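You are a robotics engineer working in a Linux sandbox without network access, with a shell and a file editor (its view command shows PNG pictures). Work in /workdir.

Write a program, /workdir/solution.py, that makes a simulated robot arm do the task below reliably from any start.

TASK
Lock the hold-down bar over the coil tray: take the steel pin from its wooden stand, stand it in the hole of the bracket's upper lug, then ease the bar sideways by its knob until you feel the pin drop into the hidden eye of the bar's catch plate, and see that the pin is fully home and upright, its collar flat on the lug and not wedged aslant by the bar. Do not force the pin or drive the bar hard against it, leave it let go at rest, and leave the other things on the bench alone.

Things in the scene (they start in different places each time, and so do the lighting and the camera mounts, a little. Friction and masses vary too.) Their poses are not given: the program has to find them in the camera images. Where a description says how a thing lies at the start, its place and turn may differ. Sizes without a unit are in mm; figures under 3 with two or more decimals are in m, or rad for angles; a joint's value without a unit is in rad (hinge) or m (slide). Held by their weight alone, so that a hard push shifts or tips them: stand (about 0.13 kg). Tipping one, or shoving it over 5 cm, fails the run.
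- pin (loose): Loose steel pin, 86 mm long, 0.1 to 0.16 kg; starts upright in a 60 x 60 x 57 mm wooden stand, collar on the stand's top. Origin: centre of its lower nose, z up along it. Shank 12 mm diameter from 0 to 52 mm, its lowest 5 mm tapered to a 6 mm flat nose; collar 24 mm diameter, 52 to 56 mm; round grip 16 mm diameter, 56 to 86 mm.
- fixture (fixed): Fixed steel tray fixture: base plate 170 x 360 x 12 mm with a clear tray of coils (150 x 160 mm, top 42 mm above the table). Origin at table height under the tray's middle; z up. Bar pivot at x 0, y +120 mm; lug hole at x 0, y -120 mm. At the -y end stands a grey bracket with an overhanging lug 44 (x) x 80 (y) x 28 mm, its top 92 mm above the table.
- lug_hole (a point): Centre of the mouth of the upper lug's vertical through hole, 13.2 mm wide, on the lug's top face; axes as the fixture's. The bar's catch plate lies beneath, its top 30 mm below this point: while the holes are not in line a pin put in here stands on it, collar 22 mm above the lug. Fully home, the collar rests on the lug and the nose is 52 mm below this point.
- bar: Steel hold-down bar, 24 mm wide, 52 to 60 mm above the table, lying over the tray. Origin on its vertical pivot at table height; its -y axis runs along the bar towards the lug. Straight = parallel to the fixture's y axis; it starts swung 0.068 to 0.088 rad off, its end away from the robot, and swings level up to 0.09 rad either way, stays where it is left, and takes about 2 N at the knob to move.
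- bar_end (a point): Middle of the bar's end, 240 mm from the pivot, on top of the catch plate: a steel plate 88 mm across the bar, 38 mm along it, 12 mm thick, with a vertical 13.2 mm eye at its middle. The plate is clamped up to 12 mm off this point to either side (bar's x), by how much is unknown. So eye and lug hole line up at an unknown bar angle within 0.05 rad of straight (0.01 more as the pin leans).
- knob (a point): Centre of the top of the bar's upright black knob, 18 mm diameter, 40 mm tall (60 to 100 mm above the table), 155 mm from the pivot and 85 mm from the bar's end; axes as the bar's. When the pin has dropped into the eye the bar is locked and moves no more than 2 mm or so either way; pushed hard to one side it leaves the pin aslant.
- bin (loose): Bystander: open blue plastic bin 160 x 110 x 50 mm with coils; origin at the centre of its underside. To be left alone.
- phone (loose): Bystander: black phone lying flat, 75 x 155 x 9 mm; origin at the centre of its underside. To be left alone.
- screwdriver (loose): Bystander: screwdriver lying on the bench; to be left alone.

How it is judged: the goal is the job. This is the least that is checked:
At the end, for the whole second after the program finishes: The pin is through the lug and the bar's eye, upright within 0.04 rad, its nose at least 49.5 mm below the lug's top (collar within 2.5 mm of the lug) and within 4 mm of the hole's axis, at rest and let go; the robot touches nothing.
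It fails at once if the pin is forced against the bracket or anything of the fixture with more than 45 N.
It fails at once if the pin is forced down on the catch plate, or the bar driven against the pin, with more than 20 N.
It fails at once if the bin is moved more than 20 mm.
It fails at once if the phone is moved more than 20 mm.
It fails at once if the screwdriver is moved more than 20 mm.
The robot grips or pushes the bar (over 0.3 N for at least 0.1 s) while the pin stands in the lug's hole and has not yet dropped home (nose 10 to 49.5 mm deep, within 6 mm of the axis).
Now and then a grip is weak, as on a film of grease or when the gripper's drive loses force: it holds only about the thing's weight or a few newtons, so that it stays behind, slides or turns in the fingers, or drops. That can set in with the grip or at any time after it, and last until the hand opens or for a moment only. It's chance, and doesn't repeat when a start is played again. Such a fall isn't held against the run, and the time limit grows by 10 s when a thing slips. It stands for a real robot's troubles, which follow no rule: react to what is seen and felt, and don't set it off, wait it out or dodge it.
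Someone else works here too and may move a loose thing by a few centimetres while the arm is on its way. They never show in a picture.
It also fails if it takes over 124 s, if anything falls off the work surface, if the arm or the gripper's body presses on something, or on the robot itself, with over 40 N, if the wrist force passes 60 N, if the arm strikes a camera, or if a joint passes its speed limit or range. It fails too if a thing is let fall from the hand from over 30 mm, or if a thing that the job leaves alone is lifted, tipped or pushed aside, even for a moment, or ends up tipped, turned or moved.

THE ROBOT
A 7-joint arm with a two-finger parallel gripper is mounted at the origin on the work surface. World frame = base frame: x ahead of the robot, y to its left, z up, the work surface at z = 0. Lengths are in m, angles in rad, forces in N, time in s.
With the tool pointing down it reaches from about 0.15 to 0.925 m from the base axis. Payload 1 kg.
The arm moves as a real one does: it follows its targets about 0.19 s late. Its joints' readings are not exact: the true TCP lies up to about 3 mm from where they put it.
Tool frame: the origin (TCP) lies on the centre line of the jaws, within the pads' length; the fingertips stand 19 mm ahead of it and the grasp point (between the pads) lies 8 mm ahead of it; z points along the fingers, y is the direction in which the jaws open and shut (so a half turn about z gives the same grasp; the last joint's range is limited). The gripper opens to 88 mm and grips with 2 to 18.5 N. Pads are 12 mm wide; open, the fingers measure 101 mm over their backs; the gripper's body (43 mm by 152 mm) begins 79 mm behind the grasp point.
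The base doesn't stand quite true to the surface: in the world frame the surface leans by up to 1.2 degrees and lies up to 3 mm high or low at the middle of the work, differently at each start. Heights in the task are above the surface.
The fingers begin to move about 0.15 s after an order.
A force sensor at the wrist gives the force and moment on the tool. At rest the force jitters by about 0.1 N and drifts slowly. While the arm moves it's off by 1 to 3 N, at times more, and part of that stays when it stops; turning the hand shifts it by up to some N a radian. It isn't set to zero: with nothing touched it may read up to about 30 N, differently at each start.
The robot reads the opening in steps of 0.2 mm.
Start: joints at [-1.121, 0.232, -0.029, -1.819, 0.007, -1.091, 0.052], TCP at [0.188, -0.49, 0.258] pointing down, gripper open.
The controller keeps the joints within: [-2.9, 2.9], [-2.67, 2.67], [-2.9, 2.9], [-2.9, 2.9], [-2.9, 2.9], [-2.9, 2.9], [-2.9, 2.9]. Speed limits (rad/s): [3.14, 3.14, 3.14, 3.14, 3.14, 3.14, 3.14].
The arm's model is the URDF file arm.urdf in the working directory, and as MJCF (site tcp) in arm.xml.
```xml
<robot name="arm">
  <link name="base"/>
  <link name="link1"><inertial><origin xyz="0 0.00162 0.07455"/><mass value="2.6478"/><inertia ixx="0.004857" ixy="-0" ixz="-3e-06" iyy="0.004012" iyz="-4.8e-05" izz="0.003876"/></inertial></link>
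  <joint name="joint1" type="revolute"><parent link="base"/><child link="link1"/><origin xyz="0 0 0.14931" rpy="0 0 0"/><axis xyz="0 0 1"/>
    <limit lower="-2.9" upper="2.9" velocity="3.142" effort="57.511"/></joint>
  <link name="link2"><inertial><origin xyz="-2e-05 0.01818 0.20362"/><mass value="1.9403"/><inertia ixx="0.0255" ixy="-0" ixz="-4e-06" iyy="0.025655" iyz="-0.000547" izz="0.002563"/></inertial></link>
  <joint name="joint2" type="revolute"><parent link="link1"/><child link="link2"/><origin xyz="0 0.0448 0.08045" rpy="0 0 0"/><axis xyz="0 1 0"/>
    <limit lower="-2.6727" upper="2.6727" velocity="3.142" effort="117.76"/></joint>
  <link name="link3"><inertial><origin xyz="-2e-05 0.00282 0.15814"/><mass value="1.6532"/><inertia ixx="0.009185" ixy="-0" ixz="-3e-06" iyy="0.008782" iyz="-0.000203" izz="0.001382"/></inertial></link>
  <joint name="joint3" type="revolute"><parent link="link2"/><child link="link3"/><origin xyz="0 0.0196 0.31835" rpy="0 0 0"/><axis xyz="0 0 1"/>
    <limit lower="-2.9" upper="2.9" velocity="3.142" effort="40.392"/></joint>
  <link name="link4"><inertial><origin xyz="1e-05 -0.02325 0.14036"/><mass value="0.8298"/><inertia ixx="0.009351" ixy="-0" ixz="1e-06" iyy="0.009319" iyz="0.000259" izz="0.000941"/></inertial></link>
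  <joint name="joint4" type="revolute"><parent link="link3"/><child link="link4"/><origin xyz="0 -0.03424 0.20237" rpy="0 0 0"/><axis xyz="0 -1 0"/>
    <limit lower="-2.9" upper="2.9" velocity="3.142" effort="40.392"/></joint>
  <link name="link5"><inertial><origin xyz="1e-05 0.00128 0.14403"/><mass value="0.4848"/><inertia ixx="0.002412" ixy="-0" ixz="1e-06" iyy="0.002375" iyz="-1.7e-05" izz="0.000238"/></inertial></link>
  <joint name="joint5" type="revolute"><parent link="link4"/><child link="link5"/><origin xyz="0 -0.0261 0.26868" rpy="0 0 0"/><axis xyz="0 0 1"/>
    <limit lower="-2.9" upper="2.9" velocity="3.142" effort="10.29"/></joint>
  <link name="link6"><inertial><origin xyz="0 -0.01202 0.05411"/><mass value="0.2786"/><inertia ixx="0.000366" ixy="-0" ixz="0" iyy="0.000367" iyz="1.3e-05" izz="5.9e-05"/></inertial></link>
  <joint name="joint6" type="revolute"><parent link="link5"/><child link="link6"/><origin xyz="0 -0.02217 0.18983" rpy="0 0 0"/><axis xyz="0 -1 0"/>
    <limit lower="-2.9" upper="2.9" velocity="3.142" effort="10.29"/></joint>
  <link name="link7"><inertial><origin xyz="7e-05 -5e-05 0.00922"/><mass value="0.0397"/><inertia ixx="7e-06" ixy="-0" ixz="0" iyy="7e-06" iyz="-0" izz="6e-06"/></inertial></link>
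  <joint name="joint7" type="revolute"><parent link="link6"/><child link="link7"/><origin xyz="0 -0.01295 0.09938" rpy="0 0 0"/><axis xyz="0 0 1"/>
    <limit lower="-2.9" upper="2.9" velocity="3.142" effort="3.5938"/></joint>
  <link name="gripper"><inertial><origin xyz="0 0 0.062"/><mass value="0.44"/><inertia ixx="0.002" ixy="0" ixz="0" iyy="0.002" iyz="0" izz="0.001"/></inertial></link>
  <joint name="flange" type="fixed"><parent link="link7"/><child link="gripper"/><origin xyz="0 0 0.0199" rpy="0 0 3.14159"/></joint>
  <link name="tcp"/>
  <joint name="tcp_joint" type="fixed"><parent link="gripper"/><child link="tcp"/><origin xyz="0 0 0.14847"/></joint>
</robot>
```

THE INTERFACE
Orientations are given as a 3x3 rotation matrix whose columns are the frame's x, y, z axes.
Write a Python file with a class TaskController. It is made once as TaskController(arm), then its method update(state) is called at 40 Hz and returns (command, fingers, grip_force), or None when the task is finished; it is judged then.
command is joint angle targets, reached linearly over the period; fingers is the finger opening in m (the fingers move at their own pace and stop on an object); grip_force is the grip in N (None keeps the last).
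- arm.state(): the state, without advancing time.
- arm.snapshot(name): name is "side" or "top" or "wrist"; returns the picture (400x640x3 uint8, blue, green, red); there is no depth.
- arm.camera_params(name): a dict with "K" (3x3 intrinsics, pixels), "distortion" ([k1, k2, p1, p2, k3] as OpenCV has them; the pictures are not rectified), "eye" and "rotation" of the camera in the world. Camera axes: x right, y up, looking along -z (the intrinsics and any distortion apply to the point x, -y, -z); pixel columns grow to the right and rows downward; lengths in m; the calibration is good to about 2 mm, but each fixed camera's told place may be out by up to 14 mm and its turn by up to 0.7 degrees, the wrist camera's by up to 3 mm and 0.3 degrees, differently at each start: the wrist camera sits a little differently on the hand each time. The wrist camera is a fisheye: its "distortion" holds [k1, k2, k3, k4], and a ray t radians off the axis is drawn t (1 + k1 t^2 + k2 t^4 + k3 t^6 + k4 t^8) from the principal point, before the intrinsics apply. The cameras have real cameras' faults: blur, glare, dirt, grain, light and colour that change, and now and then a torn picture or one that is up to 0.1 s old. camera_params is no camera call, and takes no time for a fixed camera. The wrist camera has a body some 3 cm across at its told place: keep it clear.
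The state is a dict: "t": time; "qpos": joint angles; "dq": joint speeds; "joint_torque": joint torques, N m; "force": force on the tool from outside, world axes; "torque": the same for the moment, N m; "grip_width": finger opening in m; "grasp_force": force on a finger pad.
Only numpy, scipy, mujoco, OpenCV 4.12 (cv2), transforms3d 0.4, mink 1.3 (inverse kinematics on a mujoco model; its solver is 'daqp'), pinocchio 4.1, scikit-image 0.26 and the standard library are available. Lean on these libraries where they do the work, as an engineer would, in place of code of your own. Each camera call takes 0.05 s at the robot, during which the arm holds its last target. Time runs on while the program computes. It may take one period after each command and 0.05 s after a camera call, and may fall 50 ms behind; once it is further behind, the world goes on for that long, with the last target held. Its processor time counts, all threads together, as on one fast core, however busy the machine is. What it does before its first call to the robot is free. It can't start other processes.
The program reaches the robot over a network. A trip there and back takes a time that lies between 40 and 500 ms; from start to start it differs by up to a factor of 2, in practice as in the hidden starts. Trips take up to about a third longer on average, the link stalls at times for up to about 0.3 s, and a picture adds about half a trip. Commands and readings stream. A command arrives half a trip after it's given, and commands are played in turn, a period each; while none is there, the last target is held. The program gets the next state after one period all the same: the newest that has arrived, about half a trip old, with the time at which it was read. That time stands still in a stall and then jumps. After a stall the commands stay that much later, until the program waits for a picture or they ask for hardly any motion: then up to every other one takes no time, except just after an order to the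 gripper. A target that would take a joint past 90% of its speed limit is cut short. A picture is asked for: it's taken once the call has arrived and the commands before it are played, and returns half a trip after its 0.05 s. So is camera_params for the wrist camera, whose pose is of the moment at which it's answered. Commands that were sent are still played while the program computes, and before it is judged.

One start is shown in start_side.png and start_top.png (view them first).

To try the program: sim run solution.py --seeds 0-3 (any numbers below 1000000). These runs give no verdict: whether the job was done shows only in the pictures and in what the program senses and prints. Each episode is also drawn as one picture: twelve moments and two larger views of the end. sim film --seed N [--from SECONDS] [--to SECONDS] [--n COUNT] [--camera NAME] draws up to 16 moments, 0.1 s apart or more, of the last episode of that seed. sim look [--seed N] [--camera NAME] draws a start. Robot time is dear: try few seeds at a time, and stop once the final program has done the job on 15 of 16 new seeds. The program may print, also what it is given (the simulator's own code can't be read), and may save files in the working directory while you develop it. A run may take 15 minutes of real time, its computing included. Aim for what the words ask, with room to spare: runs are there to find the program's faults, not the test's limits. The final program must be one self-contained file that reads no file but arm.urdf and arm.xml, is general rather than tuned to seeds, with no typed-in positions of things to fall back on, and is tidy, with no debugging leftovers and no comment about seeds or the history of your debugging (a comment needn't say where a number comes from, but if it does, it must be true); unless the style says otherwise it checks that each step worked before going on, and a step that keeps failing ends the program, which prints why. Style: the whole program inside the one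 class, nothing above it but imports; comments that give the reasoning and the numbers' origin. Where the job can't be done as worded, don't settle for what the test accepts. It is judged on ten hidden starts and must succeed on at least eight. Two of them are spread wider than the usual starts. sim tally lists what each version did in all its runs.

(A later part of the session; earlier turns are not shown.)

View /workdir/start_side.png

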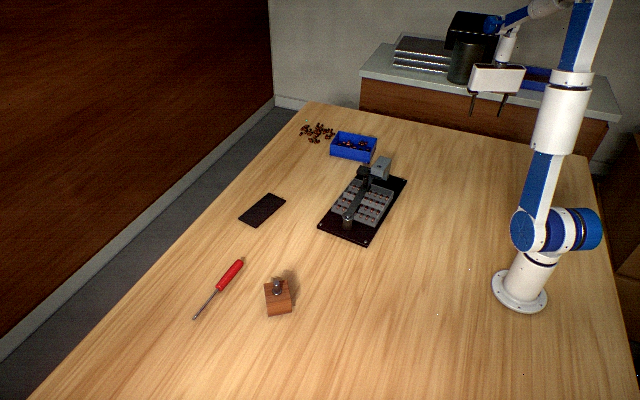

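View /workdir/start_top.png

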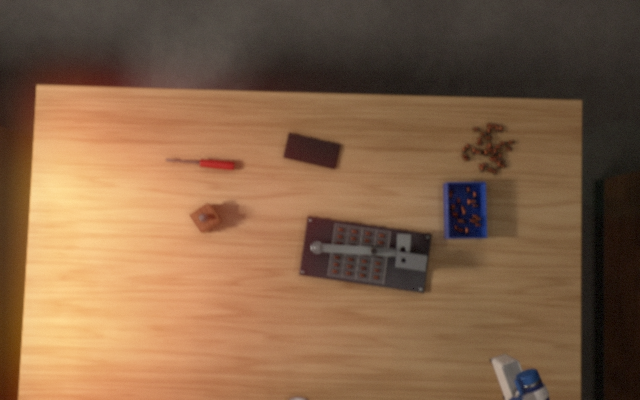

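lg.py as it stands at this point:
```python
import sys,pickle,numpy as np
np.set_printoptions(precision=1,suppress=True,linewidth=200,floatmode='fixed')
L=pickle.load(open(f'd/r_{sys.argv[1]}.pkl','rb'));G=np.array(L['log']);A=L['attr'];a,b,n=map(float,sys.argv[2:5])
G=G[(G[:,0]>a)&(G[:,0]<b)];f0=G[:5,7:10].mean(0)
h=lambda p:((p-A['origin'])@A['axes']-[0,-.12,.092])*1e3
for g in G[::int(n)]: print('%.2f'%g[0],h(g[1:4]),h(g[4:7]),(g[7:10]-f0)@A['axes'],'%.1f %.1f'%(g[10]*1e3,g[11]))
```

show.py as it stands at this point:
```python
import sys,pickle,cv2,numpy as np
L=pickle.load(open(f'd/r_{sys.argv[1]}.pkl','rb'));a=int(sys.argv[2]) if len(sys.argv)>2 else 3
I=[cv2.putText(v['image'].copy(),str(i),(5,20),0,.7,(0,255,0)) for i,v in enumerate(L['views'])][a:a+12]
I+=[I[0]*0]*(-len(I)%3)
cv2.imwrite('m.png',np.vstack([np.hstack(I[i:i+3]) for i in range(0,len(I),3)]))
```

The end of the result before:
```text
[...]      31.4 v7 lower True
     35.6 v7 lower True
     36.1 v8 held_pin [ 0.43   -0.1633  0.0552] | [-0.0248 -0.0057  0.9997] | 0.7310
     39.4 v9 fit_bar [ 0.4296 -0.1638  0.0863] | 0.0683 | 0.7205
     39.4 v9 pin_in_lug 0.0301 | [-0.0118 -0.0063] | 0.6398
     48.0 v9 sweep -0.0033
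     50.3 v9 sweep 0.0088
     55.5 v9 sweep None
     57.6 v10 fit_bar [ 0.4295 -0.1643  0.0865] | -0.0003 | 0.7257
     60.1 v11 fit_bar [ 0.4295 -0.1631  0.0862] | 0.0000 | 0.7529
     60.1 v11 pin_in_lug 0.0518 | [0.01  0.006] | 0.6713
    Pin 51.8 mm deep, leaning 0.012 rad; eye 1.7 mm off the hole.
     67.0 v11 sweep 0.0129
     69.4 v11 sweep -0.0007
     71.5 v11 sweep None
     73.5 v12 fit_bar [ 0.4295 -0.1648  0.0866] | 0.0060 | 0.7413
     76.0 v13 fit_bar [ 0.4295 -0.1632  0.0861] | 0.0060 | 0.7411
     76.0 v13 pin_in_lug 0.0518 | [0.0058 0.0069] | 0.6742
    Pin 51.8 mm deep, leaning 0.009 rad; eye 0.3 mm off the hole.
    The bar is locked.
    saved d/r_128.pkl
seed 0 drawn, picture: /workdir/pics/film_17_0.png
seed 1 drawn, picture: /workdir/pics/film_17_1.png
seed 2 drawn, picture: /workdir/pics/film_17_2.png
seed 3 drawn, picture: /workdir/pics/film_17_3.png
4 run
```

```bash
cd /workdir; python lg.py 71318 33.5 37.6 8; echo; python lg.py 71318 49 57 6; echo; python lg.py 128 49.5 57 8; echo; python lg.py 44615 21.5 24 3;  python show.py 30066 0
```

View /workdir/m.png

```text
33.52 [-0.6 -0.2 57.8] [-0.6 -0.2 55.7] [ 0.0 -0.0 -0.0] 15.5 17.0
33.71 [-0.6 -0.2 57.2] [-0.6 -0.2 55.1] [ 0.1 -0.3  0.2] 15.5 17.0
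33.89 [-0.6 -0.2 56.7] [-0.6 -0.2 54.5] [-0.1 -0.3  0.2] 15.5 17.0
34.12 [-0.6 -0.2 56.0] [-0.6 -0.2 53.9] [ 0.3 -0.0  0.1] 15.5 17.0
34.33 [-0.6 -0.2 55.4] [-0.6 -0.2 53.3] [ 0.4 -0.0  0.0] 15.5 17.0
34.47 [-0.6 -0.2 55.0] [-0.6 -0.2 52.7] [ 0.5  0.0 -0.2] 15.5 17.0
34.73 [-0.6 -0.2 54.2] [-0.6 -0.2 52.1] [ 0.1  0.1 -0.3] 15.5 17.0
34.92 [-0.6 -0.2 53.7] [-0.6 -0.2 51.5] [ 0.1 -0.3 -0.2] 15.5 17.0
35.12 [-0.6 -0.3 53.2] [-0.6 -0.2 50.9] [ 0.0 -0.1 -0.4] 15.5 17.0
35.33 [-0.6 -0.2 52.6] [-0.6 -0.2 50.3] [ 0.3  0.1 -0.2] 15.5 17.0
35.52 [-0.6 -0.3 52.0] [-0.6 -0.2 49.7] [ 0.0  0.0 -0.1] 15.5 17.0
35.73 [-0.6 -0.3 51.4] [-0.6 -0.2 49.1] [ 0.4 -0.0 -0.3] 15.5 17.0
35.91 [-0.6 -0.3 50.9] [-0.6 -0.2 49.1] [ 0.5  0.3 -0.2] 15.5 17.0
36.13 [-0.6 -0.3 50.2] [-0.6 -0.2 49.1] [ 0.1  0.3 -0.1] 15.5 17.0
37.34 [-0.6 -0.1 49.1] [-0.6 -0.2 49.1] [0.1 0.2 0.1] 15.5 17.0
37.52 [-0.5 -0.0 49.0] [-0.6 -0.2 49.1] [0.1 0.2 0.1] 15.5 17.0
37.59 [-0.5 -0.0 49.0] [-0.6 -0.2 49.1] [0.1 0.0 0.0] 15.5 17.0

49.02 [-2.2 84.3  9.9] [-4.7 83.5  9.8] [ 0.3 -0.2 -0.2] 17.7 8.0
49.16 [-3.2 84.3  9.9] [-5.2 83.6  9.8] [-0.6  0.8  1.4] 17.7 8.0
49.33 [-3.2 84.3  9.9] [-5.6 83.7  9.8] [ 0.2  1.1 -0.1] 17.7 8.0
49.48 [-3.2 84.3  9.9] [-6.1 83.8  9.9] [ 0.9  1.1 -1.0] 17.7 8.0
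49.63 [-3.7 84.4  9.9] [-6.5 83.9  9.9] [ 1.0  1.4 -0.2] 17.7 8.0
49.77 [-3.9 84.4  9.9] [-7.0 84.0  9.9] [ 1.2  1.4 -0.9] 17.7 8.0
49.91 [-4.4 84.4  9.9] [-7.4 84.0  9.9] [ 1.1  1.1 -0.7] 17.7 8.0
50.08 [-4.7 84.4  9.9] [-7.9 84.1  9.9] [ 1.9  0.8 -1.7] 17.7 8.0
50.23 [-4.7 84.4  9.9] [-8.3 84.2  9.9] [ 2.9  0.7 -2.4] 17.7 8.0
50.38 [-4.8 84.4  9.9] [-8.8 84.3  9.9] [ 3.6  0.6 -3.2] 17.7 8.0
50.52 [-4.9 84.4  9.9] [-9.0 84.4  9.9] [ 4.4  0.5 -4.1] 17.7 8.0
50.67 [-4.9 84.4  9.9] [-8.3 84.4  9.8] [ 5.2 -0.0 -4.9] 17.7 8.0
50.79 [-5.0 84.4  9.9] [-7.6 84.5  9.8] [ 6.1  0.0 -5.7] 17.7 8.0
50.96 [-5.0 84.4  9.9] [-6.8 84.5  9.7] [ 6.9 -0.1 -6.7] 17.7 8.0
51.12 [-5.1 84.4  9.9] [-5.9 84.5  9.6] [ 7.7 -0.3 -7.5] 17.7 8.0
51.27 [-5.1 84.5  9.9] [-5.0 84.6  9.5] [ 8.2 -0.4 -8.0] 17.7 8.0
51.41 [-5.1 84.5  9.9] [-4.0 84.6  9.4] [ 8.3 -0.0 -8.3] 17.7 8.0
51.58 [-5.1 84.5 10.0] [-3.1 84.6  9.3] [ 7.8  0.0 -8.4] 17.7 8.0
51.73 [-5.1 84.4  9.9] [-2.2 84.6  9.2] [ 6.9 -0.3 -7.9] 17.7 8.0
51.85 [-5.1 84.5  9.9] [-1.4 84.7  9.1] [ 5.3 -0.2 -6.4] 17.7 8.0
52.03 [-5.0 84.5  9.9] [-0.7 84.7  9.1] [ 3.0  0.2 -3.4] 17.7 8.0
52.17 [-4.9 84.4  9.9] [-0.2 84.8  9.0] [ 1.4  0.9 -1.2] 17.7 8.0
52.33 [-4.7 84.4  9.9] [ 0.1 84.8  9.1] [-2.2  0.8  2.8] 17.7 8.0
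52.47 [-3.9 84.4  9.8] [ 0.4 84.9  9.2] [-3.3  0.7  4.5] 17.7 8.0
52.63 [-3.2 84.4  9.8] [ 0.7 85.0  9.2] [-4.0  0.8  5.5] 17.7 8.0
52.76 [-3.1 84.4  9.8] [ 1.0 85.0  9.4] [-5.0  0.7  6.6] 17.7 8.0
52.92 [-3.0 84.4  9.8] [ 1.3 85.1  9.5] [-6.2  1.0  7.9] 17.7 8.0
53.08 [-3.0 84.4  9.8] [ 1.5 85.1  9.6] [-6.8  0.9  8.4] 17.7 8.0
53.21 [-2.9 84.4  9.8] [ 0.9 85.2  9.8] [-7.3  1.1  8.7] 17.7 8.0
53.34 [-2.9 84.4  9.8] [ 0.2 85.3  9.9] [-7.9  1.1  8.7] 17.7 8.0
53.52 [-2.9 84.4  9.8] [-0.5 85.4 10.1] [-8.2  1.2  8.4] 17.7 8.0
53.67 [-2.9 84.4  9.8] [-1.2 85.5 10.2] [-8.3  1.1  8.3] 17.7 8.0
53.79 [-2.9 84.4  9.8] [-1.9 85.6 10.4] [-8.2  0.9  8.0] 17.7 8.0
53.98 [-2.9 84.4  9.8] [-2.6 85.7 10.5] [-8.1  0.7  7.9] 17.7 8.0
54.12 [-2.9 84.4  9.8] [-3.3 85.7 10.7] [-7.0  0.6  7.1] 17.7 8.0
54.28 [-2.9 84.4  9.8] [-3.8 85.8 10.8] [-5.4  0.3  5.3] 17.7 8.0
54.42 [-2.9 84.4  9.8] [-4.3 85.9 10.9] [-3.9  0.1  3.6] 17.7 8.0
54.58 [-3.0 84.4  9.9] [-4.6 85.9 11.0] [-2.5 -0.5  1.7] 17.7 8.0
54.73 [-3.1 84.4  9.9] [-4.8 86.0 11.0] [-0.6 -0.9 -1.6] 17.7 8.0
54.87 [-3.3 84.4  9.9] [-4.9 86.0 11.0] [ 1.3 -1.6 -5.1] 17.7 8.0
55.02 [-4.0 84.4  9.9] [-4.8 85.8 10.8] [ 1.8 -2.1 -7.2] 17.7 8.0
55.17 [-4.8 84.5 10.0] [-4.4 85.2 10.4] [ 1.8 -2.7 -8.7] 17.7 8.0
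55.32 [-4.9 84.5 10.0] [-4.4 85.2 10.4] [  4.3  -3.9 -12.8] 17.7 8.0
55.47 [-5.0 84.5 10.0] [-4.4 85.2 10.4] [  5.0  -4.2 -13.7] 17.7 8.0
55.62 [-5.0 84.5 10.0] [-4.4 85.2 10.4] [  4.9  -4.3 -13.5] 17.7 8.0
55.76 [-5.0 84.5 10.0] [-4.4 85.2 10.4] [  4.6  -4.2 -13.4] 17.7 8.0
55.92 [-5.6 84.4 11.2] [-4.4 85.2 10.4] [-0.9 -3.7 -1.6] 34.4 0.0
56.07 [-5.5 84.5 11.2] [-4.4 85.2 15.2] [-0.8 -4.2 -2.1] 39.7 0.0
56.21 [-4.8 85.1 11.4] [-4.4 85.2 42.5] [-0.5 -3.6 -2.1] 39.9 0.0
56.36 [-4.4 85.3 11.4] [-4.4 85.2 77.3] [-0.4 -3.9 -2.2] 39.9 0.0
56.51 [-4.4 85.4 10.9] [-4.4 85.2 92.6] [-0.6 -3.6 -2.3] 39.9 0.0
56.68 [-4.7 85.5 11.4] [-4.4 85.2 93.0] [-0.5 -3.9 -2.8] 39.9 0.0
56.82 [-5.3 85.5 23.8] [-4.4 85.2 93.0] [-0.3 -3.6 -2.8] 39.9 0.0
56.97 [-4.2 85.5 54.4] [-4.4 85.2 93.0] [ 0.1 -4.0 -2.1] 39.9 0.0

49.52 [-0.5 84.1  9.9] [ 4.7 83.8  9.3] [ 0.7 -0.1 -1.6] 17.7 8.0
49.74 [ 0.5 84.1  9.8] [ 5.1 83.9  9.5] [-0.7 -0.2  1.4] 17.7 8.0
49.92 [ 1.3 84.1  9.8] [ 5.5 84.0  9.7] [-1.2 -0.2  2.0] 17.7 8.0
50.12 [ 1.3 84.1  9.8] [ 5.8 84.1  9.9] [-2.7  0.1  3.9] 17.7 8.0
50.34 [ 1.4 84.1  9.8] [ 6.1 84.2 10.1] [-3.0  0.1  3.7] 17.7 8.0
50.55 [ 1.4 84.1  9.8] [ 5.5 84.3 10.3] [-3.1 -0.1  3.2] 17.7 8.0
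50.73 [ 1.4 84.1  9.8] [ 4.9 84.4 10.6] [-3.2 -0.3  2.6] 17.7 8.0
50.94 [ 1.4 84.1  9.8] [ 4.2 84.5 10.7] [-3.3 -0.5  1.8] 17.7 8.0
51.15 [ 1.4 84.1  9.8] [ 3.6 84.6 10.9] [-3.1 -0.7  1.3] 17.7 8.0
51.35 [ 1.4 84.1  9.8] [ 3.0 84.7 11.1] [-2.9 -0.5  1.4] 17.7 8.0
51.52 [ 1.4 84.1  9.8] [ 2.4 84.7 11.3] [-1.8 -1.1 -1.2] 17.7 8.0
51.71 [ 1.4 84.1  9.9] [ 1.9 84.8 11.4] [-1.0 -1.1 -3.9] 17.7 8.0
51.94 [ 1.4 84.1  9.9] [ 1.5 84.9 11.4] [-0.4 -3.2 -9.4] 17.7 8.0
52.11 [ 1.3 84.2 10.0] [ 1.2 84.9 11.3] [  1.1  -4.6 -15.3] 17.7 8.0
52.35 [ 1.2 84.2 10.1] [ 1.0 84.9 11.1] [  3.6  -6.6 -24.1] 17.7 8.0
52.54 [ 1.1 84.2 10.6] [ 0.9 84.9 10.7] [  3.2  -7.1 -24.0] 17.7 8.0
52.74 [ 1.1 84.2 11.1] [ 0.7 84.8 10.4] [  3.0  -8.2 -24.0] 17.7 8.0
52.95 [ 1.1 84.2 11.2] [ 0.6 84.7 10.1] [  3.2  -8.8 -24.0] 17.7 8.0
53.14 [ 1.0 84.2 11.2] [ 0.4 84.7  9.8] [  2.9  -9.3 -22.1] 17.7 8.0
53.34 [ 1.0 84.2 11.1] [ 0.2 84.6  9.5] [  2.0  -9.2 -18.2] 17.7 8.0
53.54 [ 1.0 84.2 11.1] [ 0.1 84.5  9.3] [  0.9  -9.1 -13.9] 17.7 8.0
53.73 [ 1.0 84.2 11.1] [-0.2 84.4  9.2] [-0.2 -9.0 -9.6] 17.7 8.0
53.90 [ 1.1 84.2 11.0] [-0.6 84.4  9.2] [-0.7 -8.8 -6.3] 17.7 8.0
54.14 [ 1.1 84.2 11.0] [-1.0 84.3  9.3] [-1.5 -8.3 -1.2] 17.7 8.0
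54.33 [ 1.1 84.2 10.9] [-1.5 84.2  9.4] [-1.7 -7.9  0.3] 17.7 8.0
54.55 [ 1.1 84.2 10.9] [-2.0 84.2  9.6] [-1.7 -8.0  2.0] 17.7 8.0
54.73 [ 1.1 84.2 10.9] [-2.5 84.1  9.8] [-1.6 -7.9  3.3] 17.7 8.0
54.94 [ 1.1 84.2 10.9] [-3.0 84.1 10.0] [-1.2 -8.3  2.9] 17.7 8.0
55.10 [ 1.1 84.2 10.9] [-3.4 84.0 10.2] [-0.2 -7.7  1.0] 17.7 8.0
55.33 [ 1.1 84.2 11.0] [-3.6 83.9 10.4] [ 1.4 -8.0 -1.7] 17.7 8.0
55.55 [ 0.6 84.2 11.0] [-3.7 83.9 10.5] [ 3.2 -7.9 -2.9] 17.7 8.0
55.74 [-0.8 84.2 10.9] [-1.6 84.1 10.7] [ 5.4 -7.4 -3.4] 17.7 8.0
55.95 [-0.8 84.2 11.0] [-1.6 84.1 10.7] [ 7.2 -7.6 -5.2] 17.7 8.0
56.11 [-0.9 84.2 11.0] [-1.6 84.1 10.7] [ 7.5 -7.8 -6.1] 17.7 8.0
56.34 [-0.9 84.2 11.0] [-1.6 84.1 10.7] [ 7.8 -8.4 -9.9] 17.7 8.0
56.54 [-4.6 85.2  9.7] [-1.6 84.1 10.8] [ 1.8 -5.0 -7.3] 38.5 0.0
56.73 [-3.3 84.9 10.0] [-1.6 84.1 31.4] [ 2.0 -5.1 -7.1] 39.9 0.0
56.92 [-2.1 84.6 10.4] [-1.6 84.1 77.3] [ 1.8 -5.2 -7.3] 39.9 0.0

22.11 [ 53.2 367.8  13.0] [ 53.1 367.5  12.9] [ 0.1  0.1 -0.0] 15.5 13.0
22.22 [ 53.3 367.8  13.1] [ 53.1 367.5  13.6] [-0.1  0.0  0.1] 15.5 12.9
22.28 [ 53.3 367.8  13.1] [ 53.1 367.5  15.4] [-0.1 -0.1  0.0] 15.1 12.9
22.37 [ 53.4 367.8  13.2] [ 53.1 367.5  18.9] [-0.1  0.0  0.2] 14.3 12.9
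22.43 [ 53.4 367.8  13.2] [ 53.1 367.5  24.3] [-0.1 -0.2  0.2] 14.3 12.9
22.48 [ 53.4 367.8  13.2] [ 53.1 367.5  31.4] [ 0.1 -0.1  0.2] 14.3 12.9
22.54 [ 53.4 367.8  13.2] [ 53.1 367.5  40.1] [-0.0  0.1  0.3] 14.3 12.9
22.62 [ 53.4 367.7  13.2] [ 53.1 367.5  50.1] [0.0 0.1 0.4] 14.3 12.9
22.69 [ 53.4 367.7  13.2] [ 53.1 367.5  61.0] [-0.0 -0.0  0.4] 14.3 12.9
22.81 [ 53.4 367.6  13.2] [ 53.1 367.5  72.3] [0.1 0.1 0.2] 14.3 12.9
22.88 [ 53.4 367.6  13.4] [ 53.1 367.5  83.5] [0.2 0.2 0.2] 14.3 12.9
22.96 [ 54.2 367.8  15.8] [ 53.1 367.5  94.1] [-0.8  1.5  6.8] 6.7 2.6
23.04 [ 54.0 367.4  18.4] [ 53.1 367.5 103.7] [-0.1 -0.0  0.9] 1.2 0.0
23.11 [ 52.9 367.2  21.2] [ 53.1 367.5 111.9] [-0.5  0.0  0.1] 0.5 0.0
23.18 [ 52.7 367.2  26.7] [ 53.1 367.5 118.5] [ 0.6 -0.1  1.0] 0.5 0.0
23.27 [ 53.0 367.2  35.1] [ 53.1 367.5 123.2] [-0.0  0.2  0.8] 0.5 0.0
23.32 [ 53.1 367.1  40.8] [ 53.1 367.5 126.1] [-0.5 -0.0  1.4] 0.5 0.0
23.42 [ 53.2 366.9  53.5] [ 53.1 367.5 127.5] [-0.0  0.3  1.1] 0.5 0.0
23.45 [ 53.2 366.8  58.2] [ 53.1 367.5 127.9] [-0.4  0.3  1.3] 0.5 0.0
23.56 [ 53.4 366.6  73.9] [ 53.0 367.4 127.9] [-0.4  0.1  0.7] 0.5 0.0
23.62 [ 53.4 366.6  82.4] [ 52.8 365.6 127.8] [-0.1 -0.6  1.3] 0.5 0.0
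23.68 [ 53.5 366.8  91.7] [ 52.0 360.1 127.5] [0.2 0.2 1.0] 0.5 0.0
23.77 [ 53.5 367.1 102.3] [ 50.5 349.9 127.1] [ 0.3 -0.4  1.3] 0.5 0.0
23.85 [ 53.4 367.3 111.1] [ 48.2 334.2 126.3] [-0.1 -0.4  1.2] 0.5 0.0
23.93 [ 53.4 367.4 117.4] [ 45.2 313.2 125.4] [ 0.1 -0.4  1.2] 0.5 0.0
```

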